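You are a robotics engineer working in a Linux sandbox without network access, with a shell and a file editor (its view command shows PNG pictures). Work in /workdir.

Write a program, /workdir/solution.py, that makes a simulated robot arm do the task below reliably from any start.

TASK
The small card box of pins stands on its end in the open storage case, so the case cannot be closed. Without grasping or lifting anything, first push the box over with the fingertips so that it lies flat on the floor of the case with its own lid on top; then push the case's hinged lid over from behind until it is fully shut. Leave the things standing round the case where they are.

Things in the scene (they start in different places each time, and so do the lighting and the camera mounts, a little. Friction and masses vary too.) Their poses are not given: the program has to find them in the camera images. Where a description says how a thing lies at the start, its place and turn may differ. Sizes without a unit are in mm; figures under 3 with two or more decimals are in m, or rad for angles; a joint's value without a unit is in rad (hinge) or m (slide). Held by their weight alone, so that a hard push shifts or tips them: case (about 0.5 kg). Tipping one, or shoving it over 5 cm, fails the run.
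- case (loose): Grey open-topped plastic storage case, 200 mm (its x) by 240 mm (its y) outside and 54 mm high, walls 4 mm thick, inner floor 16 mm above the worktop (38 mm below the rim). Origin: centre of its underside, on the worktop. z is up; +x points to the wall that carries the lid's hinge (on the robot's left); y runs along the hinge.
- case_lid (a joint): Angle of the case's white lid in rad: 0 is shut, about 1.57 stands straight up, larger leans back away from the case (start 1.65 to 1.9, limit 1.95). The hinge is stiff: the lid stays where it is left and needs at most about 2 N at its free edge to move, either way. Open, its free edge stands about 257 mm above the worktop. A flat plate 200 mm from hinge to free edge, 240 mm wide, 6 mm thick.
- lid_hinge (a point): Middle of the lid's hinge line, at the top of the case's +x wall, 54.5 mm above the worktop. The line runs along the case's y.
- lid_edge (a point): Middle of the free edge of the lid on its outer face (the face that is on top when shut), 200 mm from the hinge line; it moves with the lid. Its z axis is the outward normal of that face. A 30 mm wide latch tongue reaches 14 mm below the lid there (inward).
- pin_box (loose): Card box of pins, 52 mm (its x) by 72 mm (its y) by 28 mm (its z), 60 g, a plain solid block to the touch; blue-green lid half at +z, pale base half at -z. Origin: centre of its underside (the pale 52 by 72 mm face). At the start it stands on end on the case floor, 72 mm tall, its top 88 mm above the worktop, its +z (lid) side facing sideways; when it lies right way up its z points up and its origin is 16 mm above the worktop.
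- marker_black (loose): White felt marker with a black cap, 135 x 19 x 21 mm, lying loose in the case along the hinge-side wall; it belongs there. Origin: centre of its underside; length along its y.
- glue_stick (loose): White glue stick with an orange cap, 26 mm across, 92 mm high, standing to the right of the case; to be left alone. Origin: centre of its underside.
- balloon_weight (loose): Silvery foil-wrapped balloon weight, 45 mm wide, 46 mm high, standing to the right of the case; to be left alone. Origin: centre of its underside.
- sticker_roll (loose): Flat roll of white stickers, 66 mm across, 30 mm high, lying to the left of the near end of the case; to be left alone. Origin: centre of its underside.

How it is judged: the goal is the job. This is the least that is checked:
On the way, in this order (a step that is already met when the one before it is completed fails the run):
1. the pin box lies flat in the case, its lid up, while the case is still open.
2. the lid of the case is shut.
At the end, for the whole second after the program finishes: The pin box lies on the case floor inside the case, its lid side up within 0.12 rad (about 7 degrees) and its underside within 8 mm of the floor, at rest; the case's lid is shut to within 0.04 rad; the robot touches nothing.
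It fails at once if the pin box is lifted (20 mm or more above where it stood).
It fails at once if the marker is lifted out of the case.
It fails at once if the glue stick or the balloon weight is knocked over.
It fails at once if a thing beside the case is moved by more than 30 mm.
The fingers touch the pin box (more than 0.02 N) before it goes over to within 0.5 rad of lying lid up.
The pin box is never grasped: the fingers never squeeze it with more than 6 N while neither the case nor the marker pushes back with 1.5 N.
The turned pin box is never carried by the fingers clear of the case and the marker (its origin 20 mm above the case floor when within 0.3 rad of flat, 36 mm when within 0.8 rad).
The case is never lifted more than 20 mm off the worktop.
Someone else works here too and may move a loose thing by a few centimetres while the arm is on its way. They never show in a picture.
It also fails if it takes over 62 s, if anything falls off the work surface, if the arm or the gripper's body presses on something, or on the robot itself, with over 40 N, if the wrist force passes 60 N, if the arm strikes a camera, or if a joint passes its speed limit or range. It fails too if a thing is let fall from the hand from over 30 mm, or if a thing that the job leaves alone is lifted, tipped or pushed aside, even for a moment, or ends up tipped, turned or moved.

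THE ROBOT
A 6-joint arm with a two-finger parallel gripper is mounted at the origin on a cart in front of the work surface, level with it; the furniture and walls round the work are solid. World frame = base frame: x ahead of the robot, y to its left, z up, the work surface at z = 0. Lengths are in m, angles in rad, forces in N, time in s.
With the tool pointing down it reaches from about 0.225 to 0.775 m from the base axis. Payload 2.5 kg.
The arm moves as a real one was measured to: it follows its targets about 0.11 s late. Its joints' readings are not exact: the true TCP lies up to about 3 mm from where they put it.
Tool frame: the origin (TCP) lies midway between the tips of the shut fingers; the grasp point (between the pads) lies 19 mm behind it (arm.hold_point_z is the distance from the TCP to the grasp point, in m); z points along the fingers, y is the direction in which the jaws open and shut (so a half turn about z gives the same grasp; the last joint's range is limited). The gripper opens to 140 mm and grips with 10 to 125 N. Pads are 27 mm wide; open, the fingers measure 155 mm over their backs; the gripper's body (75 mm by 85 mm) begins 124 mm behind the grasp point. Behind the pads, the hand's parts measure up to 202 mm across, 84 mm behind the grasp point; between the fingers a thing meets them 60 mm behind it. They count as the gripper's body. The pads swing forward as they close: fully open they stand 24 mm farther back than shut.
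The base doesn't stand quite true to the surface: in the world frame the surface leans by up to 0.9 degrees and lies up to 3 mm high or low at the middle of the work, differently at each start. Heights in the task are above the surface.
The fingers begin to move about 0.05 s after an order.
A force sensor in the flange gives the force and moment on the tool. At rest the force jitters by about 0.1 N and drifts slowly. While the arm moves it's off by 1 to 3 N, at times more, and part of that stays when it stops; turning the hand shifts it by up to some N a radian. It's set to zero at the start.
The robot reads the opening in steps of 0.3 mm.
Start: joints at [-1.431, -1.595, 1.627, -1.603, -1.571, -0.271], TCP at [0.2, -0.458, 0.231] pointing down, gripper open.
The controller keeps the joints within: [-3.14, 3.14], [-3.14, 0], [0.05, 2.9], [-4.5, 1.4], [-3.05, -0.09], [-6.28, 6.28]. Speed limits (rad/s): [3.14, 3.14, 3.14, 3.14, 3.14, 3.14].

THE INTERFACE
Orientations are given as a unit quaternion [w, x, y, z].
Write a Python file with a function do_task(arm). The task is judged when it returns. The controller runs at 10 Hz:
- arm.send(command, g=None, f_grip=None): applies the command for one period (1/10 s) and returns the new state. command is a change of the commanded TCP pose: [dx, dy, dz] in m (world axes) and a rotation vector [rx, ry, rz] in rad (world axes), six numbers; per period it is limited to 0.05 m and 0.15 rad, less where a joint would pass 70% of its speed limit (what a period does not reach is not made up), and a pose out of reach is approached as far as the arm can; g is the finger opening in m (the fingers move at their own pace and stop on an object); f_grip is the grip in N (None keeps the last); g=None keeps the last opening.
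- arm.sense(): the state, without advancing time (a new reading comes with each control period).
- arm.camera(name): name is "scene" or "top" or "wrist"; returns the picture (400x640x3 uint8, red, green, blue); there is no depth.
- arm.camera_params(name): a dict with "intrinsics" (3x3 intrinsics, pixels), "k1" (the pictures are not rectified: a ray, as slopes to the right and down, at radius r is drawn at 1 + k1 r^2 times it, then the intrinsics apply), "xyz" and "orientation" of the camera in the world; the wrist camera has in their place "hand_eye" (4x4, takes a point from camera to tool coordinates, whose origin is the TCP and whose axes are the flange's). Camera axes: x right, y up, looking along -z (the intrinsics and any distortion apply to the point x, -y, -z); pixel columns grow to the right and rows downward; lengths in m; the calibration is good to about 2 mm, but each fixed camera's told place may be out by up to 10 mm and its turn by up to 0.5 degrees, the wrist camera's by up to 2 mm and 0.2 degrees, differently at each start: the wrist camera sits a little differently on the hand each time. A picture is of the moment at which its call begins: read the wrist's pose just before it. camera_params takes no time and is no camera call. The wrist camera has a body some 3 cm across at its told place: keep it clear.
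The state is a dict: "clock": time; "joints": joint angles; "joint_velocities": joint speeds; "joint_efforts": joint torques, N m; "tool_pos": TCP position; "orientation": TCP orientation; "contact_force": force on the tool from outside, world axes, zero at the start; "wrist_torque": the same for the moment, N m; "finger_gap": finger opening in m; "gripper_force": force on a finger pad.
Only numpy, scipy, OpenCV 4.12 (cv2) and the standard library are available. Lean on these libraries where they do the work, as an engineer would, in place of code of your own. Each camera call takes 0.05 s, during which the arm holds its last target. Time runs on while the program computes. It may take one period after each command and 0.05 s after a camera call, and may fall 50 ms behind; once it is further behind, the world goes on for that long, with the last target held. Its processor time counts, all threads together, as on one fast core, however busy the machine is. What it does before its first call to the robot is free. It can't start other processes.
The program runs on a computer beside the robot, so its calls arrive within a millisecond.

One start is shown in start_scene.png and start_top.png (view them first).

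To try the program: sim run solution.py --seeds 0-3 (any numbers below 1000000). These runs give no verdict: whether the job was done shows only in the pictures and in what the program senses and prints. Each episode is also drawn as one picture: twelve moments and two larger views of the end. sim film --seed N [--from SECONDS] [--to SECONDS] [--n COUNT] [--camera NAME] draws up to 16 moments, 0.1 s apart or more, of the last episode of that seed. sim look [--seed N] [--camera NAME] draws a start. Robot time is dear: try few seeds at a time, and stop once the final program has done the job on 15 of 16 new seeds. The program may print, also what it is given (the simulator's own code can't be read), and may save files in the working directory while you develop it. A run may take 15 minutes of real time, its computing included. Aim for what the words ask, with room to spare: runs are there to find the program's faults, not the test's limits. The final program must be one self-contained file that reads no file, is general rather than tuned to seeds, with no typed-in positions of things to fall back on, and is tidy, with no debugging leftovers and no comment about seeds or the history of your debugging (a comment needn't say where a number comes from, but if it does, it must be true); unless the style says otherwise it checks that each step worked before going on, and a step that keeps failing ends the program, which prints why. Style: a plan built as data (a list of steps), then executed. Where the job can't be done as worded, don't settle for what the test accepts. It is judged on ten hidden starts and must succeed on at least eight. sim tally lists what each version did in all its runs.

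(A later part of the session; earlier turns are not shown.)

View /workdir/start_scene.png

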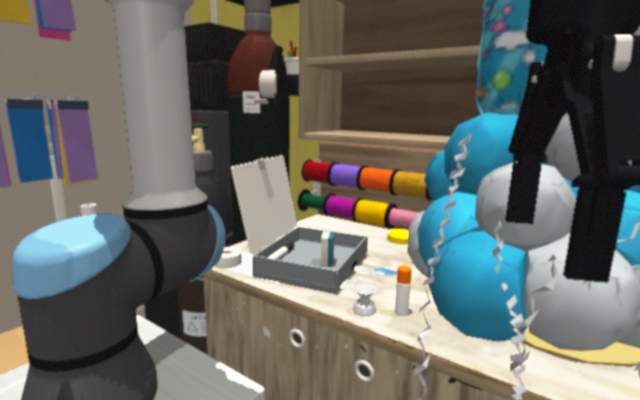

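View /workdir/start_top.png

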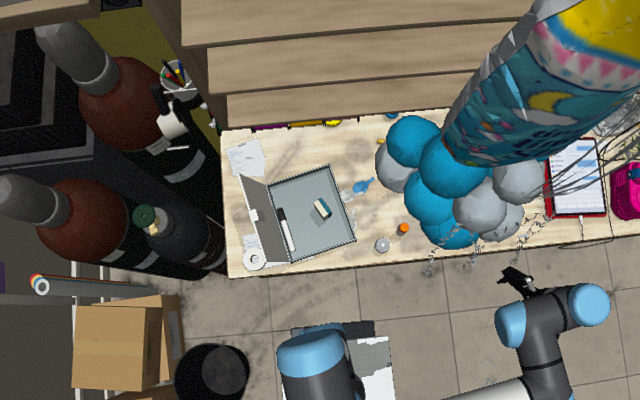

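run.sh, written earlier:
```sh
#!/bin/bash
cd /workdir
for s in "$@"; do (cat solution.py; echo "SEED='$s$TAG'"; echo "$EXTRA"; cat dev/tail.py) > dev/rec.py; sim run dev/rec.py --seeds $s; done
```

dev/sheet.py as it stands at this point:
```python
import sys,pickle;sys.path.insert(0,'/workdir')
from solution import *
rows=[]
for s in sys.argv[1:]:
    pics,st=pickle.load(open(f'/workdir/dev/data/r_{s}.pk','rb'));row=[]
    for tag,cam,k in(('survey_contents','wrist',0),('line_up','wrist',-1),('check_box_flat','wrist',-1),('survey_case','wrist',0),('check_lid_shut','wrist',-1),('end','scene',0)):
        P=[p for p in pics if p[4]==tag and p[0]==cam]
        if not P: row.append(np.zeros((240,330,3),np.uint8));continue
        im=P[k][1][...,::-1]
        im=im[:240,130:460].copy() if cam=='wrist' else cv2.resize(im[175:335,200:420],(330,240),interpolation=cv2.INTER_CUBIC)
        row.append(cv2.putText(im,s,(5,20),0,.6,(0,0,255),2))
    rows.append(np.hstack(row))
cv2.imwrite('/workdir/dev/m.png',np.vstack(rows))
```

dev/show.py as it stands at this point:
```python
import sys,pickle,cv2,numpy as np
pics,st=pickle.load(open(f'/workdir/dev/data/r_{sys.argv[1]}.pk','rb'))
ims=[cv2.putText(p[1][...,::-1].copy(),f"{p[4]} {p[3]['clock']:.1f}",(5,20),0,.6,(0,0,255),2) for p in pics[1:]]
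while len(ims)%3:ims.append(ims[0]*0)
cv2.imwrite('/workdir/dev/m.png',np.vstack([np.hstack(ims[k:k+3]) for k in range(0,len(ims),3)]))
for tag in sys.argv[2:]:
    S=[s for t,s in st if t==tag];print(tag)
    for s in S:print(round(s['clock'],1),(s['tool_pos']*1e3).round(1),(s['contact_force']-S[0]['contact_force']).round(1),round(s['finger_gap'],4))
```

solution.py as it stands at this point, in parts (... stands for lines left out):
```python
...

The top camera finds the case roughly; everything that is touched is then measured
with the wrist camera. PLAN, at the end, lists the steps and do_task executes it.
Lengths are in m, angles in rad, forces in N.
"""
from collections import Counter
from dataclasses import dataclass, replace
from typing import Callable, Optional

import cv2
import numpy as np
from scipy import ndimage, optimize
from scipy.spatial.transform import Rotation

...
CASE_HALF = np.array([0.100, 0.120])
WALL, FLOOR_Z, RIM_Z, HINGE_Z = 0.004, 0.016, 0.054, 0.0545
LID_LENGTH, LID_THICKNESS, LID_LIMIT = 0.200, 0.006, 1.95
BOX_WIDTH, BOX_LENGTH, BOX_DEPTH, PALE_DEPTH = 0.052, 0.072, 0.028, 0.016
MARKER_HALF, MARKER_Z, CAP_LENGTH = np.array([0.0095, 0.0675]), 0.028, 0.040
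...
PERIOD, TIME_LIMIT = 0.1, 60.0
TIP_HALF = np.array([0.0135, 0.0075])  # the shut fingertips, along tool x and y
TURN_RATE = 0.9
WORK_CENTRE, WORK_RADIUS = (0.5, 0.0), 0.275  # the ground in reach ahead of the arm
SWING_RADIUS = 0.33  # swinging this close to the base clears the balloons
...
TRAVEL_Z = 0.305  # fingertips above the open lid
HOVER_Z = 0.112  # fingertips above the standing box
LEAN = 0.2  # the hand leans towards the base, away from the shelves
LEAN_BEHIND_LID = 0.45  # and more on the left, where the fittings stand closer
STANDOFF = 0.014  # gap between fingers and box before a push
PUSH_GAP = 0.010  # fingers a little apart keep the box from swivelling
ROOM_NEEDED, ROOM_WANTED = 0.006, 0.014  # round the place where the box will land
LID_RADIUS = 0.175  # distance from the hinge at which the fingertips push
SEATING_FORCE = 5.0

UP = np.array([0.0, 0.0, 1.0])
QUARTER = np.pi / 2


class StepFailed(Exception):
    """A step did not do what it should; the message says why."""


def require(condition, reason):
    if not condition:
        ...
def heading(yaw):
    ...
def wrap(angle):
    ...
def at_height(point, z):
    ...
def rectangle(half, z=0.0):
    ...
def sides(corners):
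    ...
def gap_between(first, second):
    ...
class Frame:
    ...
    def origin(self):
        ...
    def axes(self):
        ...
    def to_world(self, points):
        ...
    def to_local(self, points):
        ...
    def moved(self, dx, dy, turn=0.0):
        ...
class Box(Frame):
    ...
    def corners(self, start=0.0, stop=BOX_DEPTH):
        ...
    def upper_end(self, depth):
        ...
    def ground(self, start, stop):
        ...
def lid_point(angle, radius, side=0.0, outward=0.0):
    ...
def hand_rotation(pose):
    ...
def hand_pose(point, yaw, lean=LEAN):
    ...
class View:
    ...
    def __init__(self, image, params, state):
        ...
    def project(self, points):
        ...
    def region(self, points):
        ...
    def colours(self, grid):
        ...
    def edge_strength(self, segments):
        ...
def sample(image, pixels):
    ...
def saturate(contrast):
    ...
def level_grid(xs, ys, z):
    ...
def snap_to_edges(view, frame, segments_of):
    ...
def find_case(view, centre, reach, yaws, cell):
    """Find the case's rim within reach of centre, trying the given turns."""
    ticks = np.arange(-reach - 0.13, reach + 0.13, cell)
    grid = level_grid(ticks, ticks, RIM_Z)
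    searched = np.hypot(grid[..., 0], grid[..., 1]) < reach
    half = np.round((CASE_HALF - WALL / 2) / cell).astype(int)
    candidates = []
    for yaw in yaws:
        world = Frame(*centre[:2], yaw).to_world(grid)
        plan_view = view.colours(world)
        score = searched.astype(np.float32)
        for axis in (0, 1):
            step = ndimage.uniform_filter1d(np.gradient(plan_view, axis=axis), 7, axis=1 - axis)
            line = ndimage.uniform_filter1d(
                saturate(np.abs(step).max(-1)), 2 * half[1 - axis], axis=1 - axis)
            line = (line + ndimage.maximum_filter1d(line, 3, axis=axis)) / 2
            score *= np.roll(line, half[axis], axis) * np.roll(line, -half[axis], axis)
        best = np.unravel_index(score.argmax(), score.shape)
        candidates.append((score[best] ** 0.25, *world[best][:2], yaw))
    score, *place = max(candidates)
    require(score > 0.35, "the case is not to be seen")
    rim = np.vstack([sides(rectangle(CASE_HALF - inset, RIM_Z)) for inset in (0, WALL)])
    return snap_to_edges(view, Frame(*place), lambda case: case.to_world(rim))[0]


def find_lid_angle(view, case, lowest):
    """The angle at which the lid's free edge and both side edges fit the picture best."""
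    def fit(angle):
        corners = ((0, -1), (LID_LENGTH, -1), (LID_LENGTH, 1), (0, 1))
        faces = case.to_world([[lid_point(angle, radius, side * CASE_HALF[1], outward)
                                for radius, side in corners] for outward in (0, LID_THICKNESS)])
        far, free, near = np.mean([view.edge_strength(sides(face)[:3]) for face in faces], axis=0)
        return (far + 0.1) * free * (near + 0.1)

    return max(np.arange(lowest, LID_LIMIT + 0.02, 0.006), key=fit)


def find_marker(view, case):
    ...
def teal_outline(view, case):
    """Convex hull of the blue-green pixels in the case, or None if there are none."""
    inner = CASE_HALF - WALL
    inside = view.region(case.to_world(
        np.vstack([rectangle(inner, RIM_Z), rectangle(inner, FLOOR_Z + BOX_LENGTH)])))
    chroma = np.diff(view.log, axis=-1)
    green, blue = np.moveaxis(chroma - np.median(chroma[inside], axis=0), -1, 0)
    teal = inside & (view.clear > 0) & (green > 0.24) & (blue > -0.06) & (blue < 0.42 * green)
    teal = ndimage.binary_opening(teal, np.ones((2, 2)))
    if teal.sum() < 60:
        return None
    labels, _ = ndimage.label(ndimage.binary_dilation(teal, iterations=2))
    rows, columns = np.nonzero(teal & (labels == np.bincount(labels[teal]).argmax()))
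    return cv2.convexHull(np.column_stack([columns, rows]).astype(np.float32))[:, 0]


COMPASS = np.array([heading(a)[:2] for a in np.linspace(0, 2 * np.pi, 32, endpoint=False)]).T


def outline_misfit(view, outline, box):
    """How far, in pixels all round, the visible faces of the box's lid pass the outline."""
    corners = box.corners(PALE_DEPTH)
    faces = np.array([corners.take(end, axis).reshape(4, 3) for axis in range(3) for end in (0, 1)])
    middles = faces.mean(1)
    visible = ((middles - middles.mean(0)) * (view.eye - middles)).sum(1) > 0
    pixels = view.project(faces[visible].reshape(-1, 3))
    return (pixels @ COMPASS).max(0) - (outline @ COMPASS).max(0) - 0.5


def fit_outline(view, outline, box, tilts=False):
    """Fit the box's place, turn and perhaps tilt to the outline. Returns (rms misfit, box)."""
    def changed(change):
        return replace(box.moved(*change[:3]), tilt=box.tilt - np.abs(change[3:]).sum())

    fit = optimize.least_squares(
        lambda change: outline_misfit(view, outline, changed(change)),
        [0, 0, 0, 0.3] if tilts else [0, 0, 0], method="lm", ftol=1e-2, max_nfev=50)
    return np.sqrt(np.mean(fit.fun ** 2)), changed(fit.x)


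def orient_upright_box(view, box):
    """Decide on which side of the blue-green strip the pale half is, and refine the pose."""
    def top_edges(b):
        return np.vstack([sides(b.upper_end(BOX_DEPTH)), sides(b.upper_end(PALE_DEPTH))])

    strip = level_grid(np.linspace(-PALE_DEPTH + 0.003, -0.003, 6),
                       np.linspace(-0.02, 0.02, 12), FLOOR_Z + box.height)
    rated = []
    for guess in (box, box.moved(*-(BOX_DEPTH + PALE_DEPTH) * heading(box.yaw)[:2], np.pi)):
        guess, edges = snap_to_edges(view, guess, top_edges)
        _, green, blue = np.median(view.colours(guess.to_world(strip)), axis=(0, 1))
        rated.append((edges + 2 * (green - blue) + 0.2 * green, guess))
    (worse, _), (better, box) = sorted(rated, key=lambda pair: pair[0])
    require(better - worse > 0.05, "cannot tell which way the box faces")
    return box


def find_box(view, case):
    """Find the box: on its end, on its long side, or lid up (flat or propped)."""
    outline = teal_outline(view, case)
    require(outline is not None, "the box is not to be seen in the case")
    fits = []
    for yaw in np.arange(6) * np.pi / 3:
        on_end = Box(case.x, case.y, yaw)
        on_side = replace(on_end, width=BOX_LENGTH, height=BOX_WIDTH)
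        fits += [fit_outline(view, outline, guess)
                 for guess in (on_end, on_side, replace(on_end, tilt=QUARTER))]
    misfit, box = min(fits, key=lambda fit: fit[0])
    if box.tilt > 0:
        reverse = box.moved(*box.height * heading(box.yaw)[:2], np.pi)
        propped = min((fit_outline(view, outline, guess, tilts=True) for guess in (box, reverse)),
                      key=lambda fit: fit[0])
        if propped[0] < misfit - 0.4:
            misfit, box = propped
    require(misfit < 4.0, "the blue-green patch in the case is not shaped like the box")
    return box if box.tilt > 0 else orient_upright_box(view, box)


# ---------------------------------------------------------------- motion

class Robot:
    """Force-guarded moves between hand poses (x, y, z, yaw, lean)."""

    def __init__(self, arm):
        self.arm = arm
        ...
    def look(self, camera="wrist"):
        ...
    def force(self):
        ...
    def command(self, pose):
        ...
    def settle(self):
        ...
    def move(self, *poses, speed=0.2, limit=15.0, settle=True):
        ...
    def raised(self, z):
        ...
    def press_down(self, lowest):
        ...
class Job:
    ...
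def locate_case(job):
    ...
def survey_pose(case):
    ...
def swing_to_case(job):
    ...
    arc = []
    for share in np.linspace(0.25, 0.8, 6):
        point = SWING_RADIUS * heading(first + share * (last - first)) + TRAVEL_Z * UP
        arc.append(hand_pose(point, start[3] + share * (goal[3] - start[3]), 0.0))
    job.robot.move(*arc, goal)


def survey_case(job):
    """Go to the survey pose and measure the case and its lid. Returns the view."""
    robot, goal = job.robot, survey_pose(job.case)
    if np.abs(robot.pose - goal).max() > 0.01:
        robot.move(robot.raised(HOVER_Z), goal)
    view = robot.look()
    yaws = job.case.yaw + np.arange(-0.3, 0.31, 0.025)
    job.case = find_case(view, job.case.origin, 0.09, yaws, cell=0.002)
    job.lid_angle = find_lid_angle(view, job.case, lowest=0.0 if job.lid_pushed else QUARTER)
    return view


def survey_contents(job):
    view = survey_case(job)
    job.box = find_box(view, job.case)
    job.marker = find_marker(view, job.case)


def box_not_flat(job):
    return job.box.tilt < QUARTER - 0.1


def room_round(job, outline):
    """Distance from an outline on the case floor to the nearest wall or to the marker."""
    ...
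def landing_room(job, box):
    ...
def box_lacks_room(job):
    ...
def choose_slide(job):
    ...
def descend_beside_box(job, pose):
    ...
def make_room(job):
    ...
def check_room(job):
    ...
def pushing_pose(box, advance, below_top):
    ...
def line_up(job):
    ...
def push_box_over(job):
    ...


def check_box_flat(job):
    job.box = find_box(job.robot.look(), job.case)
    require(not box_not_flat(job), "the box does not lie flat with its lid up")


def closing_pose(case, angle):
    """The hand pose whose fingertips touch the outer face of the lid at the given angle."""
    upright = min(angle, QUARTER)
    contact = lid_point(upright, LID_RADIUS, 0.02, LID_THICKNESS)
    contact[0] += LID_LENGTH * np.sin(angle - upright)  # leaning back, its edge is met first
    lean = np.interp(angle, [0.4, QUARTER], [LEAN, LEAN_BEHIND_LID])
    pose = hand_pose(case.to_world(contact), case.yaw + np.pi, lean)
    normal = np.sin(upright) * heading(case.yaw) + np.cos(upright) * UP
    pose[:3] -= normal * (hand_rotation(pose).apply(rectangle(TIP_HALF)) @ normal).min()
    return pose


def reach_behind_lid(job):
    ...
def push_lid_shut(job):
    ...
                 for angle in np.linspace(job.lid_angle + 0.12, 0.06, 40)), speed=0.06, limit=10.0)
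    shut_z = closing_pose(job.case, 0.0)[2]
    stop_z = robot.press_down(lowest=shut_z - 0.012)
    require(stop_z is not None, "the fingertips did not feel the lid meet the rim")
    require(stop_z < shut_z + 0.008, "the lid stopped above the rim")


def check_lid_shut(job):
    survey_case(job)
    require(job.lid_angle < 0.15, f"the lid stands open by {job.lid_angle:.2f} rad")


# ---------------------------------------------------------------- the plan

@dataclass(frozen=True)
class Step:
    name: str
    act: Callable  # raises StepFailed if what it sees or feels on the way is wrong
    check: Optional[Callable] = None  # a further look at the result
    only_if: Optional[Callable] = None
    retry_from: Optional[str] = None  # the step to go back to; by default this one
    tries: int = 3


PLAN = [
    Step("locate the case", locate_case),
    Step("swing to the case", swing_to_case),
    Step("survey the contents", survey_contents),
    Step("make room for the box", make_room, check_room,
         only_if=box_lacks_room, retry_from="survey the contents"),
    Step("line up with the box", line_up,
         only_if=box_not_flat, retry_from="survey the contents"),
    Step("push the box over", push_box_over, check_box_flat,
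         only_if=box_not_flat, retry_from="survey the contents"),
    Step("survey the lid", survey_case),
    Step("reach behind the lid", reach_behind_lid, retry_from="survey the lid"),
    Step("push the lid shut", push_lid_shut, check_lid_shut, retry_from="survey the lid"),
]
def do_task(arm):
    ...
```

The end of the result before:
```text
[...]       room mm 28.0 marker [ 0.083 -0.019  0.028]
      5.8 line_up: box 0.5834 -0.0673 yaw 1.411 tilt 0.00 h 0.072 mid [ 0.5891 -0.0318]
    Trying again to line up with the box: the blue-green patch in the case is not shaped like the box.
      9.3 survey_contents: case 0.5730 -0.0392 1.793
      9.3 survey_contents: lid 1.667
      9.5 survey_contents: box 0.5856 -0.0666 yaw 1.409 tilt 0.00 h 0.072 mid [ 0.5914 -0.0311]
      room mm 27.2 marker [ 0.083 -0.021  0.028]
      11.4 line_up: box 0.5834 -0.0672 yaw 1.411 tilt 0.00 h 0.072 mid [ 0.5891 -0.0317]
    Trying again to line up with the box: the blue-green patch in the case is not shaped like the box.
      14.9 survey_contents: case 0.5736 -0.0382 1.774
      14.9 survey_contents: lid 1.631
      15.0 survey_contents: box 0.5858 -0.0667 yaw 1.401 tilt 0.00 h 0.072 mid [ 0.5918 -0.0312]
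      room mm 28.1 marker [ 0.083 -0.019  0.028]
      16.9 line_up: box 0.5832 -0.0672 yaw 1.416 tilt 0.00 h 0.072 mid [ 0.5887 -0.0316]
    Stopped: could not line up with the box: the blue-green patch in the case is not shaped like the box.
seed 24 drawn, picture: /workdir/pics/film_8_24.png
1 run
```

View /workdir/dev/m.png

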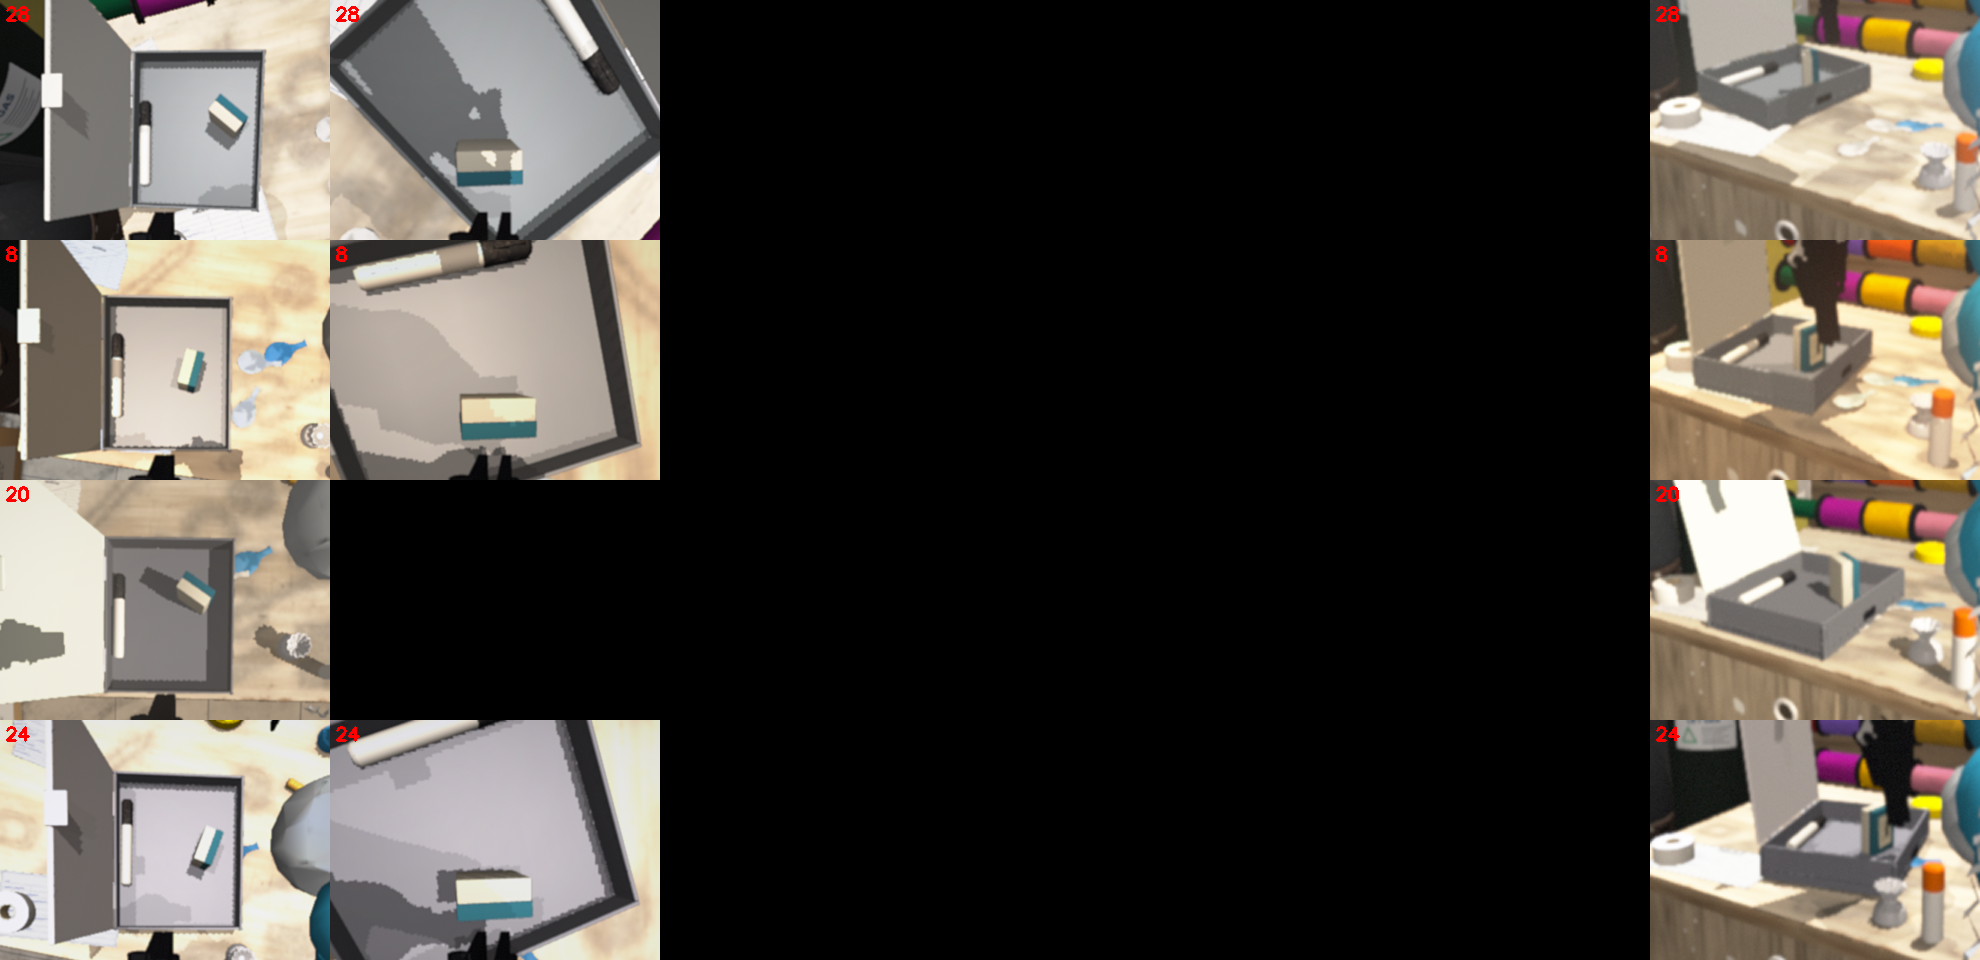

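```bash
cd /workdir; python3 - <<'E'
s=open('solution.py').read()
a=s.index('def outline_misfit');b=s.index('# ---------------------------------------------------------------- motion')
s=s[:a]+'''def outline_misfit(view, outline, box):
    """Misfit in pixels, all round. The outline must take in the upper face of the box's
    lid and stay within the whole lid, whose other faces may be too thin or dark to show."""
    extent = view.project(box.corners(PALE_DEPTH)) @ COMPASS
    upper_face = extent[:, :, 1] if box.tilt == 0 else extent[1]
    seen = (outline @ COMPASS).max(0) + 0.5
    return seen - np.clip(seen, upper_face.max((0, 1)), extent.max((0, 1, 2)))


def fit_outline(view, outline, box, tilts=False):
    """Fit the box's place, turn and perhaps tilt to the outline. Returns (rms misfit, box)."""
    def changed(change):
        return replace(box.moved(*change[:3]), tilt=box.tilt - np.abs(change[3:]).sum())

    fit = optimize.least_squares(
        lambda change: outline_misfit(view, outline, changed(change)),
        [0, 0, 0, 0.3] if tilts else [0, 0, 0], method="lm", ftol=1e-2, max_nfev=60)
    return np.sqrt(np.mean(fit.fun ** 2)), changed(fit.x)


def rate_upright_box(view, box):
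    """Refine a guess on the edges of the box's top, and rate it by those edges and by
    how cream-coloured its pale half is. Returns (rating, box)."""
    box, edges = snap_to_edges(view, box, lambda b: np.vstack(
        [sides(b.upper_end(BOX_DEPTH)), sides(b.upper_end(PALE_DEPTH))]))
    pale_half = level_grid(np.linspace(-PALE_DEPTH + 0.003, -0.003, 6),
                           np.linspace(-0.02, 0.02, 12), FLOOR_Z + box.height)
    _, green, blue = np.median(view.colours(box.to_world(pale_half)), axis=(0, 1))
    return edges + 2 * (green - blue) + 0.2 * green, box


def find_box(view, case):
    """Find the box: on its end, on its long side, or lid up (flat or propped)."""
    outline = teal_outline(view, case)
    shapes = ({}, {"width": BOX_LENGTH, "height": BOX_WIDTH}, {"tilt": QUARTER})
    fits = [min((fit_outline(view, outline, Box(case.x, case.y, yaw, **shape))
                 for yaw in np.arange(6) * np.pi / 3), key=SCORE) for shape in shapes]
    misfit, box = min(fits, key=SCORE)
    if box.tilt > 0:
        reverse = box.moved(*box.height * heading(box.yaw)[:2], np.pi)
        propped = min((fit_outline(view, outline, guess, tilts=True) for guess in (box, reverse)),
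                      key=SCORE)
        if propped[0] < misfit - 0.4:
            misfit, box = propped
    require(misfit < 4.0, "the blue-green patch in the case is not shaped like the box")
    if box.tilt > 0:
        return box
    guesses = [guess for rms, guess in fits[:2] if rms < misfit + 1.0]
    guesses += [g.moved(*-(BOX_DEPTH + PALE_DEPTH) * heading(g.yaw)[:2], np.pi) for g in guesses]
    rated = [rate_upright_box(view, guess) for guess in guesses]
    best, box = max(rated, key=SCORE)
    require(all(rating < best - 0.05 for rating, other in rated if np.cos(other.yaw - box.yaw) < 0),
            "cannot tell which way the box faces")
    return box


'''+s[b:]
s=s.replace('from typing','from operator import itemgetter\nfrom typing')
s=s.replace('QUARTER = np.pi / 2\n','QUARTER = np.pi / 2\nSCORE = itemgetter(0)\n')
s=s.replace(''' in the case, or None if there are none."""''',''' in the case."""''').replace('''    if teal.sum() < 60:
        return None
''','''    require(teal.sum() > 60, "the box is not to be seen in the case")
''')
a=s.index('    rim = np.vstack');b=s.index('def find_lid_angle')
s=s[:a]+'''    return refine_case(view, Frame(*place))


def refine_case(view, case):
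    """Fit both edges of the rim. The outer one counts double, so the two are not mistaken."""
    rim = np.vstack([sides(rectangle(CASE_HALF - inset, RIM_Z)) for inset in (0, 0, WALL)])
    shifts = np.linspace(-0.0045, 0.0045, 7)
    guesses = [case.moved(dx, dy, turn)
               for dx in shifts for dy in shifts for turn in np.linspace(-0.03, 0.03, 5)]
    strengths = view.edge_strength(np.vstack([guess.to_world(rim) for guess in guesses]))
    best = guesses[strengths.reshape(len(guesses), -1).sum(1).argmax()]
    return snap_to_edges(view, best, lambda frame: frame.to_world(rim))[0]


'''+s[b:]
open('solution.py','w').write(s)
E
cat > dev/t3.py <<'E'
import sys;sys.path.insert(0,'/workdir')
import solution as S
from solution import *
import pickle,time,inspect
log=[]
def req(c,r):
    L=inspect.currentframe().f_back.f_locals
    if 'faces' in r: log.append('rated '+str(np.round([x[0] for x in L['rated']],2)))
    elif 'shaped' in r: log.append('fits '+str(np.round([x[0] for x in L['fits']],2))+(f" prop {L['propped'][0]:.2f} {L['propped'][1].tilt:.2f}" if 'propped' in L else ''))
    elif 'score' in L: log.append(f"{r[4:8]} {L['score']:.2f}")
    if not c: log.append('FAIL '+r)
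S.require=req
ims=[]
for s in sys.argv[1:]:
    pics,_=pickle.load(open(f'/workdir/dev/data/r_{s}.pk','rb'));print('seed',s);c=None;drawn=False
    for n,im,p,st,tag in pics[:-2]:
        v=View(im,p,st);log.clear();o=''
        if n=='top':c=find_case(v,WORK_CENTRE,WORK_RADIUS,QUARTER+np.arange(-.6,.61,.04),.004);o=f'lid {find_lid_angle(v,c,1.57):.2f}'
        elif tag in('survey_contents','survey_case','check_lid_shut','survey_lid'):
            c=find_case(v,c.origin,.09,c.yaw+np.arange(-.3,.31,.025),.002);la=find_lid_angle(v,c,0 if 'shut' in tag else 1.57);o=f'case {c.x:.4f} {c.y:.4f} {c.yaw:.3f} lid {la:.2f}/{find_lid_angle(v,c,0):.2f} '
        if n=='wrist' and 'shut' not in tag:
            b=find_box(v,c);o+=f'box {b.x:.4f} {b.y:.4f} {wrap(b.yaw):.3f} {b.tilt:.2f} {b.height}'
        if tag=='survey_contents':
            m=find_marker(v,c)
            if not drawn:
                drawn=True;I=cv2.resize(im[...,::-1],None,fx=2,fy=2,interpolation=cv2.INTER_CUBIC)
                for P in (m,c.to_world(rectangle(CASE_HALF,RIM_Z)),b.upper_end(BOX_DEPTH),c.to_world([lid_point(la,r,y*.12) for r,y in((0,-1),(.2,-1),(.2,1),(0,1))])):
                    cv2.polylines(I,[(v.project(P)*2+.5).round().astype(np.int32)],True,(0,0,255),1)
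                ims.append(I[:480,200:840])
        print('  ',tag[:10],o,*log)
while len(ims)%3:ims.append(ims[0]*0)
cv2.imwrite('/workdir/dev/m.png',np.vstack([np.hstack(ims[k:k+3]) for k in range(0,len(ims),3)]))
E
python3 dev/t3.py 5 28 8 20 24
```

View /workdir/dev/m.png

```text
seed 5
   locate_cas lid 1.78 case 0.76
   survey_con case 0.5686 0.0280 1.456 lid 1.82/0.00 box 0.5702 -0.0108 0.547 0.00 0.072 case 0.81 fits [ 0.37  3.66 10.75] rated [1.96 1.64] mark 1.46
   line_up box 0.5708 -0.0112 0.545 0.00 0.072 fits [ 1.59  7.58 18.24] rated [1.93 1.52]
   line_up box 0.5704 -0.0104 0.541 0.00 0.072 fits [ 1.34  7.91 19.92] rated [1.91 1.4 ]
   check_box_ box 0.6328 0.0269 -2.599 1.57 0.072 fits [14.69 12.01  1.15] prop 0.81 1.18
   survey_cas case 0.5686 0.0283 1.460 lid 1.82/0.00 box 0.5702 -0.0098 0.535 1.57 0.072 case 0.78 fits [8.08 6.46 0.81] prop 0.51 1.30
   check_lid_ case 0.5722 0.0288 1.428 lid 0.01/0.01  case 0.36
seed 28
   locate_cas lid 1.72 case 0.76
   survey_con case 0.6139 0.1281 1.326 lid 1.68/0.00 box 0.6107 0.0887 2.222 0.00 0.072 case 0.77 fits [ 1.07  4.94 12.47] rated [1.44 1.93] mark 1.62
   survey_con case 0.6120 0.1285 1.326 lid 1.68/0.00 box 0.6107 0.0887 2.223 0.00 0.072 case 0.79 fits [ 1.23  5.19 12.65] rated [1.43 1.93] mark 1.64
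   line_up box 0.6095 0.0877 2.222 0.00 0.072 fits [ 1.19  7.18 17.62] rated [1.41 1.86]
   survey_con case 0.6119 0.1286 1.326 lid 1.68/0.00 box 0.6107 0.0890 2.220 0.00 0.072 case 0.78 fits [ 1.2   5.1  12.59] rated [1.93 1.43] mark 1.64
   line_up box 0.6095 0.0877 2.224 0.00 0.072 fits [ 1.3   7.36 17.72] rated [1.86 1.41]
   survey_con case 0.6119 0.1286 1.326 lid 1.68/0.00 box 0.6107 0.0889 2.224 0.00 0.072 case 0.78 fits [ 1.25  5.13 12.66] rated [1.42 1.93] mark 1.65
   line_up box 0.6095 0.0877 2.226 0.00 0.072 fits [ 1.26  7.26 17.68] rated [1.86 1.41]
seed 8
   locate_cas lid 1.67 case 0.74
   survey_con case 0.5206 0.0542 1.703 lid 1.64/0.00 box 0.5307 0.0296 1.454 0.00 0.072 case 0.76 fits [ 0.4   3.45 10.84] rated [1.95 1.48] mark 1.24
   line_up box 0.5307 0.0285 1.456 0.00 0.072 fits [ 1.32  7.27 18.  ] rated [2.1  1.54]
   line_up box 0.5306 0.0284 1.457 0.00 0.072 fits [ 1.42  7.9  19.68] rated [1.48 2.09]
   survey_con case 0.5210 0.0545 1.711 lid 1.64/0.00 box 0.5305 0.0297 1.451 0.00 0.072 case 0.77 fits [ 0.47  3.66 11.02] rated [1.95 1.5 ] mark 1.23
   line_up box 0.5308 0.0284 1.452 0.00 0.072 fits [ 1.3   7.18 17.93] rated [2.12 1.54]
   line_up box 0.5306 0.0284 1.455 0.00 0.072 fits [ 1.28  7.75 19.56] rated [2.08 1.49]
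   survey_con case 0.5208 0.0544 1.708 lid 1.64/0.00 box 0.5304 0.0297 1.456 0.00 0.072 case 0.76 fits [ 0.47  3.74 11.06] rated [1.95 1.5 ] mark 1.23
   line_up box 0.5309 0.0284 1.452 0.00 0.072 fits [ 1.3   7.18 17.92] rated [2.12 1.54]
   line_up box 0.5306 0.0284 1.449 0.00 0.072 fits [ 1.27  7.74 19.56] rated [2.09 1.48]
seed 20
   locate_cas lid 1.85 case 0.72
   survey_con case 0.4945 -0.0038 1.576 lid 1.85/0.00 box 0.5145 -0.0370 2.573 0.00 0.072 case 0.71 fits [ 0.69  4.42 11.59] rated [2.06 1.3 ] mark 1.57
   survey_con case 0.4944 -0.0042 1.581 lid 1.83/0.00 box 0.5145 -0.0366 2.565 0.00 0.072 case 0.70 fits [ 0.8   4.6  11.74] rated [2.07 1.3 ] mark 1.54
   survey_con case 0.4944 -0.0041 1.581 lid 1.83/0.00 box 0.5145 -0.0365 2.561 0.00 0.072 case 0.70 fits [ 0.8   4.6  11.72] rated [2.07 1.29] mark 1.55
seed 24
   locate_cas lid 1.65 case 0.76
   survey_con case 0.5699 -0.0388 1.770 lid 1.66/0.00 box 0.5859 -0.0666 1.396 0.00 0.072 case 0.73 fits [ 0.41  3.18 10.61] rated [1.37 1.8 ] mark 1.47
   line_up box 0.5833 -0.0673 1.412 0.00 0.072 fits [ 1.21  7.23 17.79] rated [1.92 1.44]
   line_up box 0.5834 -0.0673 1.410 0.00 0.072 fits [ 0.87  7.44 19.06] rated [1.83 1.23]
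   survey_con case 0.5724 -0.0387 1.802 lid 1.64/0.00 box 0.5857 -0.0667 1.405 0.00 0.072 case 0.75 fits [ 0.46  3.63 10.97] rated [1.33 1.77] mark 1.49
   line_up box 0.5834 -0.0672 1.413 0.00 0.072 fits [ 1.12  7.11 17.73] rated [1.92 1.44]
   line_up box 0.5833 -0.0673 1.409 0.00 0.072 fits [ 1.03  7.52 19.23] rated [1.83 1.22]
   survey_con case 0.5734 -0.0379 1.773 lid 1.63/0.00 box 0.5858 -0.0667 1.402 0.00 0.072 case 0.75 fits [ 0.53  3.86 11.16] rated [1.76 1.32] mark 1.49
   line_up box 0.5832 -0.0672 1.416 0.00 0.072 fits [ 1.09  7.09 17.66] rated [1.91 1.44]
   line_up box 0.5831 -0.0672 1.417 0.00 0.072 fits [ 0.89  7.42 19.09] rated [1.83 1.23]
```

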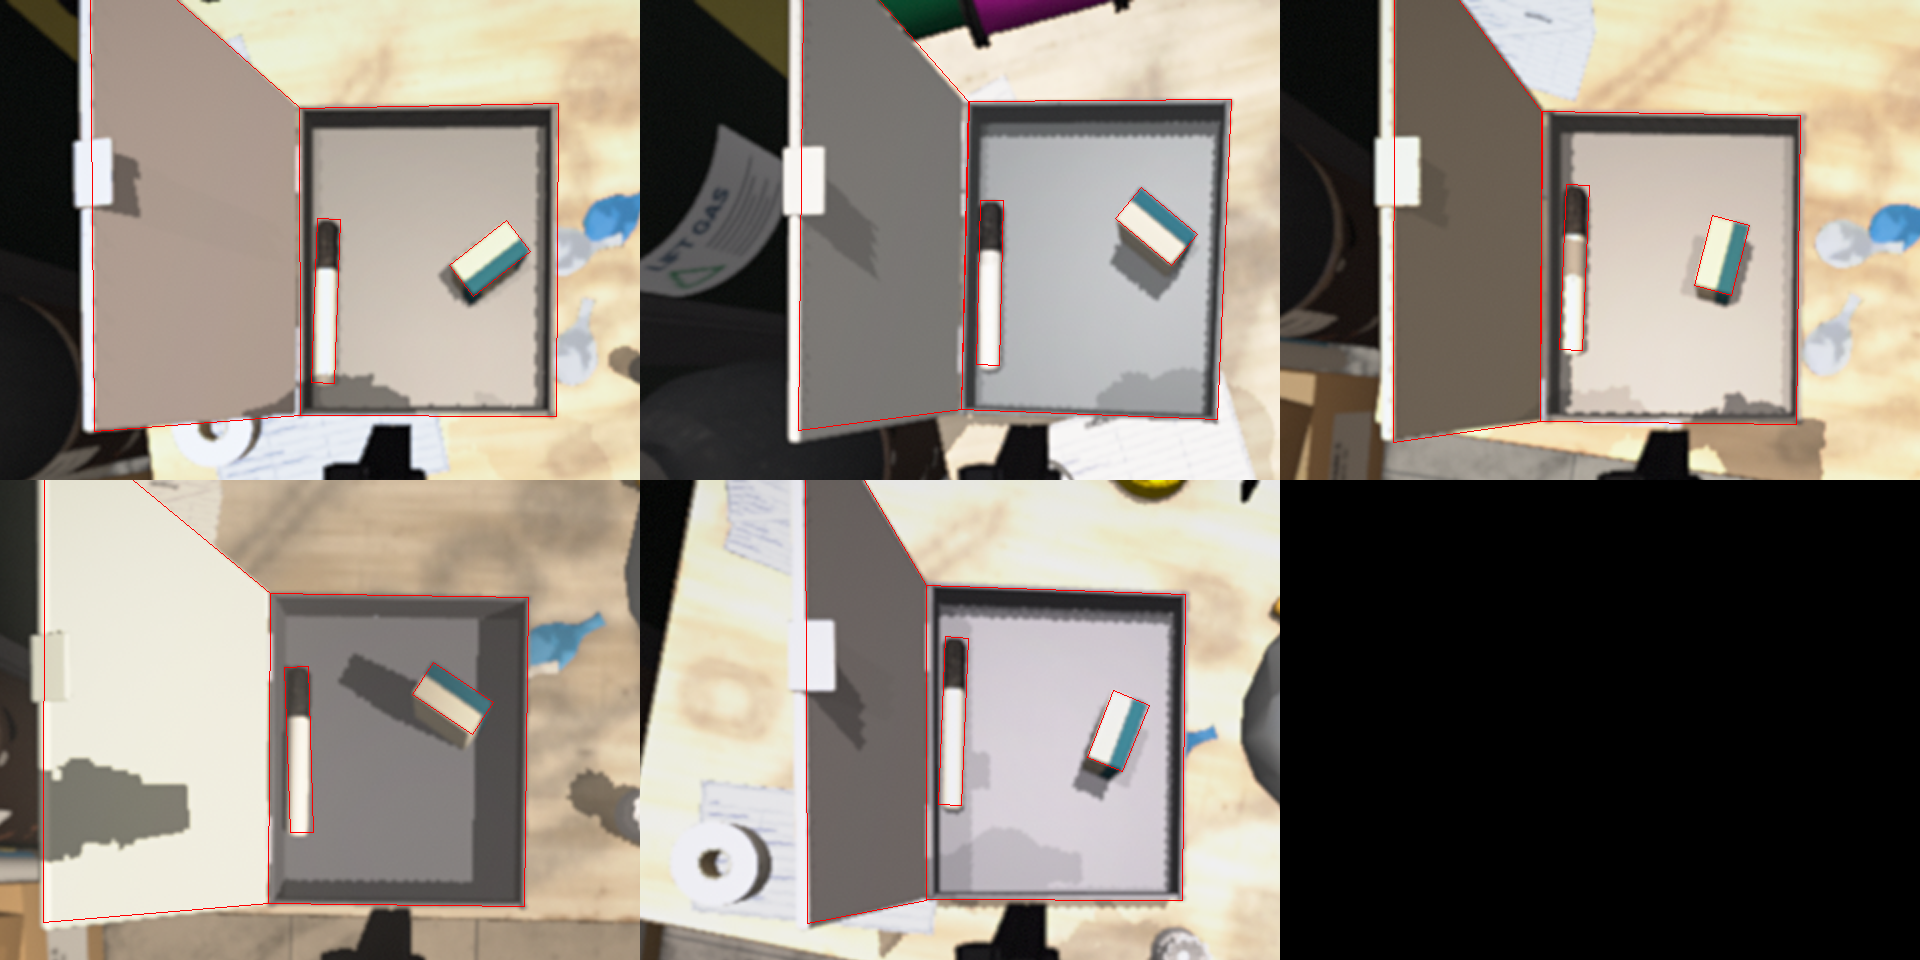

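```bash
cd /workdir; python3 - <<'E'
s=open('solution.py').read()
def rep(a,b):
    global s
    assert a in s,a
    s=s.replace(a,b)
rep('''too thin or dark to show."""''','''too thin or dark to show.
    Blur shrinks the outline evenly by a pixel or two, which is not counted."""''')
rep('''    seen = (outline @ COMPASS).max(0) + 0.5
    return seen - np.clip(seen, upper_face.max((0, 1)), extent.max((0, 1, 2)))
''','''    seen = (outline @ COMPASS).max(0) + 1.0
    misfit = seen - np.clip(seen, upper_face.max((0, 1)), extent.max((0, 1, 2)))
    return misfit - np.clip(misfit.mean(), -1.5, 1.0)
''')
rep(''' in the case."""
    inner''',''' in the case, or None if there are none."""
    inner''')
rep('''    require(teal.sum() > 60, "the box is not to be seen in the case")
''','''    if teal.sum() < 60:
        return None
''')
rep('''    outline = teal_outline(view, case)
''','''    outline = teal_outline(view, case)
    require(outline is not None, "the box is not to be seen in the case")
''')
a=s.index('def survey_case');b=s.index('def box_not_flat')
s=s[:a]+'''def overview(job):
    """Go to the survey pose and take a picture."""
    robot, goal = job.robot, survey_pose(job.case)
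    robot.opening = 0.0
    if np.abs(robot.pose - goal).max() > 0.01:
        beside_lid = job.case.to_local(robot.pose[:3])[0] > CASE_HALF[0] or job.lid_pushed
        robot.move(robot.raised(TRAVEL_Z if beside_lid else HOVER_Z), goal)
    return robot.look()


def measure_case(job, view):
    yaws = job.case.yaw + np.arange(-0.3, 0.31, 0.025)
    job.case = find_case(view, job.case.origin, 0.09, yaws, cell=0.002)


def survey_contents(job):
    view = overview(job)
    measure_case(job, view)
    job.box = find_box(view, job.case)
    job.marker = find_marker(view, job.case)


'''+s[b:]
rep('''    return job.box.tilt < QUARTER - 0.1
''','''    """A fallen box that seems tilted is believed only if it has something to lean on."""
    box = job.box
    underside = box.corners()[0, [0, 0, 1, 1], [0, 1, 1, 0]]
    return box.tilt == 0 or (box.tilt < QUARTER - 0.1 and room_round(job, underside) < 0.004)
''')
rep('''def closing_pose''','''def survey_lid(job):
    view = overview(job)
    if job.lid_pushed and teal_outline(view, job.case) is None:
        job.lid_angle = QUARTER  # the lid hides the rim, so sweep down from upright
    else:
        measure_case(job, view)
        job.lid_angle = find_lid_angle(view, job.case, lowest=1.0 if job.lid_pushed else QUARTER)


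def closing_pose''')
rep('''    survey_case(job)
    require(job.lid_angle < 0.15, f"the lid stands open by {job.lid_angle:.2f} rad")
''','''    """The stop that was felt was the lid only if the box can no longer be seen."""
    require(teal_outline(overview(job), job.case) is None, "the box still shows in the case")
''')
rep('"survey the lid", survey_case','"survey the lid", survey_lid')
rep('score > 0.35','score > 0.45')
rep('''    Step("survey the lid", survey_lid)''','''    Step("survey the lid", survey_lid)''')
open('solution.py','w').write(s)
E
sed -i "s/'check_lid_shut','survey_lid'/'survey_lid'/; s/find_lid_angle(v,c,0):/find_lid_angle(v,c,1.0):/" dev/t3.py; sed -i 's/survey_case/survey_lid/' dev/sheet.py
python3 dev/t3.py 5 28 8 20 24 | cut -c1-170; dev/run.sh 28 24; python3 dev/sheet.py 28 24
```

View /workdir/dev/m.png

```text
seed 5
   locate_cas lid 1.78 case 0.76
   survey_con case 0.5686 0.0280 1.456 lid 1.82/1.82 box 0.5702 -0.0108 0.549 0.00 0.072 case 0.81 fits [0.22 2.1  8.85] rated [1.96 1.64] mark 1.46
   line_up box 0.5709 -0.0112 0.541 0.00 0.072 fits [ 0.4   5.82 16.32] rated [1.93 1.52]
   line_up box 0.5704 -0.0103 0.545 0.00 0.072 fits [ 0.44  6.16 18.01] rated [1.91 1.43]
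   check_box_ box 0.5713 -0.0104 0.548 1.57 0.072 fits [14.23 11.63  0.31] prop 0.30 1.54
   survey_cas case 0.5686 0.0283 1.460 lid 1.82/1.82 box 0.5706 -0.0100 0.540 1.57 0.072 case 0.78 fits [7.61 6.08 0.33] prop 0.33 1.57
   check_lid_ 
seed 28
   locate_cas lid 1.72 case 0.76
   survey_con case 0.6139 0.1281 1.326 lid 1.68/1.68 box 0.6108 0.0888 2.220 0.00 0.072 case 0.77 fits [ 0.43  3.16 10.56] rated [1.93 1.44] mark 1.62
   survey_con case 0.6120 0.1285 1.326 lid 1.68/1.68 box 0.6107 0.0887 2.221 0.00 0.072 case 0.79 fits [ 0.41  3.4  10.72] rated [1.43 1.93] mark 1.64
   line_up box 0.6096 0.0877 2.224 0.00 0.072 fits [ 0.34  5.41 15.72] rated [1.86 1.41]
   survey_con case 0.6119 0.1286 1.326 lid 1.68/1.68 box 0.6108 0.0890 2.218 0.00 0.072 case 0.78 fits [ 0.47  3.32 10.67] rated [1.43 1.93] mark 1.64
   line_up box 0.6095 0.0877 2.223 0.00 0.072 fits [ 0.25  5.59 15.8 ] rated [1.86 1.41]
   survey_con case 0.6119 0.1286 1.326 lid 1.68/1.68 box 0.6107 0.0890 2.223 0.00 0.072 case 0.78 fits [ 0.5   3.33 10.75] rated [1.93 1.42] mark 1.65
   line_up box 0.6096 0.0877 2.226 0.00 0.072 fits [ 0.35  5.5  15.76] rated [1.86 1.41]
seed 8
   locate_cas lid 1.67 case 0.74
   survey_con case 0.5206 0.0542 1.703 lid 1.64/1.64 box 0.5307 0.0296 1.455 0.00 0.072 case 0.76 fits [0.29 1.72 8.97] rated [1.95 1.48] mark 1.24
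   line_up box 0.5308 0.0286 1.447 0.00 0.072 fits [ 0.27  5.5  16.08] rated [1.54 2.1 ]
   line_up box 0.5306 0.0284 1.456 0.00 0.072 fits [ 0.49  6.15 17.78] rated [2.09 1.47]
   survey_con case 0.5210 0.0545 1.711 lid 1.64/1.64 box 0.5304 0.0297 1.452 0.00 0.072 case 0.77 fits [0.31 1.91 9.13] rated [1.5  1.95] mark 1.23
   line_up box 0.5308 0.0284 1.455 0.00 0.072 fits [ 0.44  5.41 16.01] rated [1.54 2.12]
   line_up box 0.5307 0.0283 1.444 0.00 0.072 fits [ 0.34  5.99 17.66] rated [1.49 2.09]
   survey_con case 0.5208 0.0544 1.708 lid 1.64/1.64 box 0.5304 0.0297 1.456 0.00 0.072 case 0.76 fits [0.3  2.   9.18] rated [1.51 1.95] mark 1.23
   line_up box 0.5308 0.0284 1.453 0.00 0.072 fits [ 0.44  5.41 16.02] rated [1.54 2.12]
   line_up box 0.5306 0.0284 1.451 0.00 0.072 fits [ 0.34  5.99 17.66] rated [1.48 2.08]
seed 20
   locate_cas lid 1.85 case 0.72
   survey_con case 0.4945 -0.0038 1.576 lid 1.85/1.85 box 0.5144 -0.0370 2.573 0.00 0.072 case 0.71 fits [0.39 2.67 9.68] rated [2.06 1.3 ] mark 1.57
   survey_con case 0.4944 -0.0042 1.581 lid 1.83/1.83 box 0.5145 -0.0366 2.563 0.00 0.072 case 0.70 fits [0.47 2.89 9.8 ] rated [2.07 1.3 ] mark 1.54
   survey_con case 0.4944 -0.0041 1.581 lid 1.83/1.83 box 0.5145 -0.0365 2.564 0.00 0.072 case 0.70 fits [0.47 2.89 9.8 ] rated [2.06 1.29] mark 1.55
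seed 24
   locate_cas lid 1.65 case 0.76
   survey_con case 0.5699 -0.0388 1.770 lid 1.66/1.66 box 0.5859 -0.0665 1.394 0.00 0.072 case 0.73 fits [0.29 1.54 8.77] rated [1.8  1.35] mark 1.47
   line_up box 0.5833 -0.0673 1.413 0.00 0.072 fits [ 0.3   5.48 15.88] rated [1.92 1.44]
   line_up box 0.5834 -0.0673 1.409 0.00 0.072 fits [ 0.29  5.72 17.16] rated [1.83 1.23]
   survey_con case 0.5724 -0.0387 1.802 lid 1.64/1.64 box 0.5856 -0.0666 1.408 0.00 0.072 case 0.75 fits [0.3  1.94 9.08] rated [1.33 1.77] mark 1.49
   line_up box 0.5834 -0.0672 1.411 0.00 0.072 fits [ 0.34  5.36 15.81] rated [1.92 1.44]
   line_up box 0.5832 -0.0673 1.414 0.00 0.072 fits [ 0.39  5.79 17.34] rated [1.84 1.22]
   survey_con case 0.5734 -0.0379 1.773 lid 1.63/1.63 box 0.5858 -0.0667 1.404 0.00 0.072 case 0.75 fits [0.36 2.15 9.27] rated [1.77 1.32] mark 1.49
   line_up box 0.5832 -0.0672 1.416 0.00 0.072 fits [ 0.38  5.35 15.75] rated [1.44 1.91]
   line_up box 0.5830 -0.0672 1.416 0.00 0.072 fits [ 0.32  5.7  17.2 ] rated [1.83 1.23]
seed 28: ran (31.97 s, 1.23 s of it while the program computed)
  peaks (forces smoothed over 0.04 s; joint_speed as a share of its limit): {'wrist_N': 6.58, 'joint_speed': 0.47}
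  printed:
      0.3 locate_case: case 0.6050 0.1371 1.349
      4.6 survey_contents: case 0.6139 0.1281 1.327
      4.7 survey_contents: box 0.6108 0.0889 yaw 2.219 tilt 0.00 h 0.072 mid [0.589  0.1176]
      room mm 48.2 marker [0.086 0.016 0.028]
      8.0 line_up: box 0.6096 0.0878 yaw 2.222 tilt 0.00 h 0.072 mid [0.5878 0.1164]
      9.4 line_up: box 0.6097 0.0874 yaw 2.228 tilt 0.00 h 0.072 mid [0.5877 0.1159]
      12.8 check_box_flat: box 0.6084 0.0895 yaw 2.225 tilt 1.57 h 0.072 mid [0.5865 0.1181]
      room mm 47.5 marker [0.086 0.016 0.028]
      16.2 survey_lid: case 0.6118 0.1287 1.326
      16.2 survey_lid: lid 1.685
      stop-expected mm 4.3
    Done: the box lies flat with its lid up and the case is shut.
seed 28 drawn, picture: /workdir/pics/film_9_28.png
1 run
seed 24: ran (28.38 s, 1.23 s of it while the program computed)
  peaks (forces smoothed over 0.04 s; joint_speed as a share of its limit): {'wrist_N': 7.69, 'joint_speed': 0.5}
  printed:
      0.3 locate_case: case 0.5568 -0.0264 1.781
      3.7 survey_contents: case 0.5701 -0.0384 1.768
      3.8 survey_contents: box 0.5859 -0.0667 yaw 1.403 tilt 0.00 h 0.072 mid [ 0.5919 -0.0312]
      room mm 28.4 marker [ 0.083 -0.023  0.028]
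      5.7 line_up: box 0.5834 -0.0672 yaw 1.410 tilt 0.00 h 0.072 mid [ 0.5891 -0.0317]
      7.1 line_up: box 0.5834 -0.0673 yaw 1.410 tilt 0.00 h 0.072 mid [ 0.5892 -0.0318]
      10.5 check_box_flat: box 0.5844 -0.0650 yaw 1.420 tilt 1.57 h 0.072 mid [ 0.5898 -0.0294]
      room mm 26.5 marker [ 0.083 -0.023  0.028]
      12.5 survey_lid: case 0.5709 -0.0385 1.770
      12.5 survey_lid: lid 1.625
      stop-expected mm 1.0
    Done: the box lies flat with its lid up and the case is shut.
seed 24 drawn, picture: /workdir/pics/film_10_24.png
1 run
```

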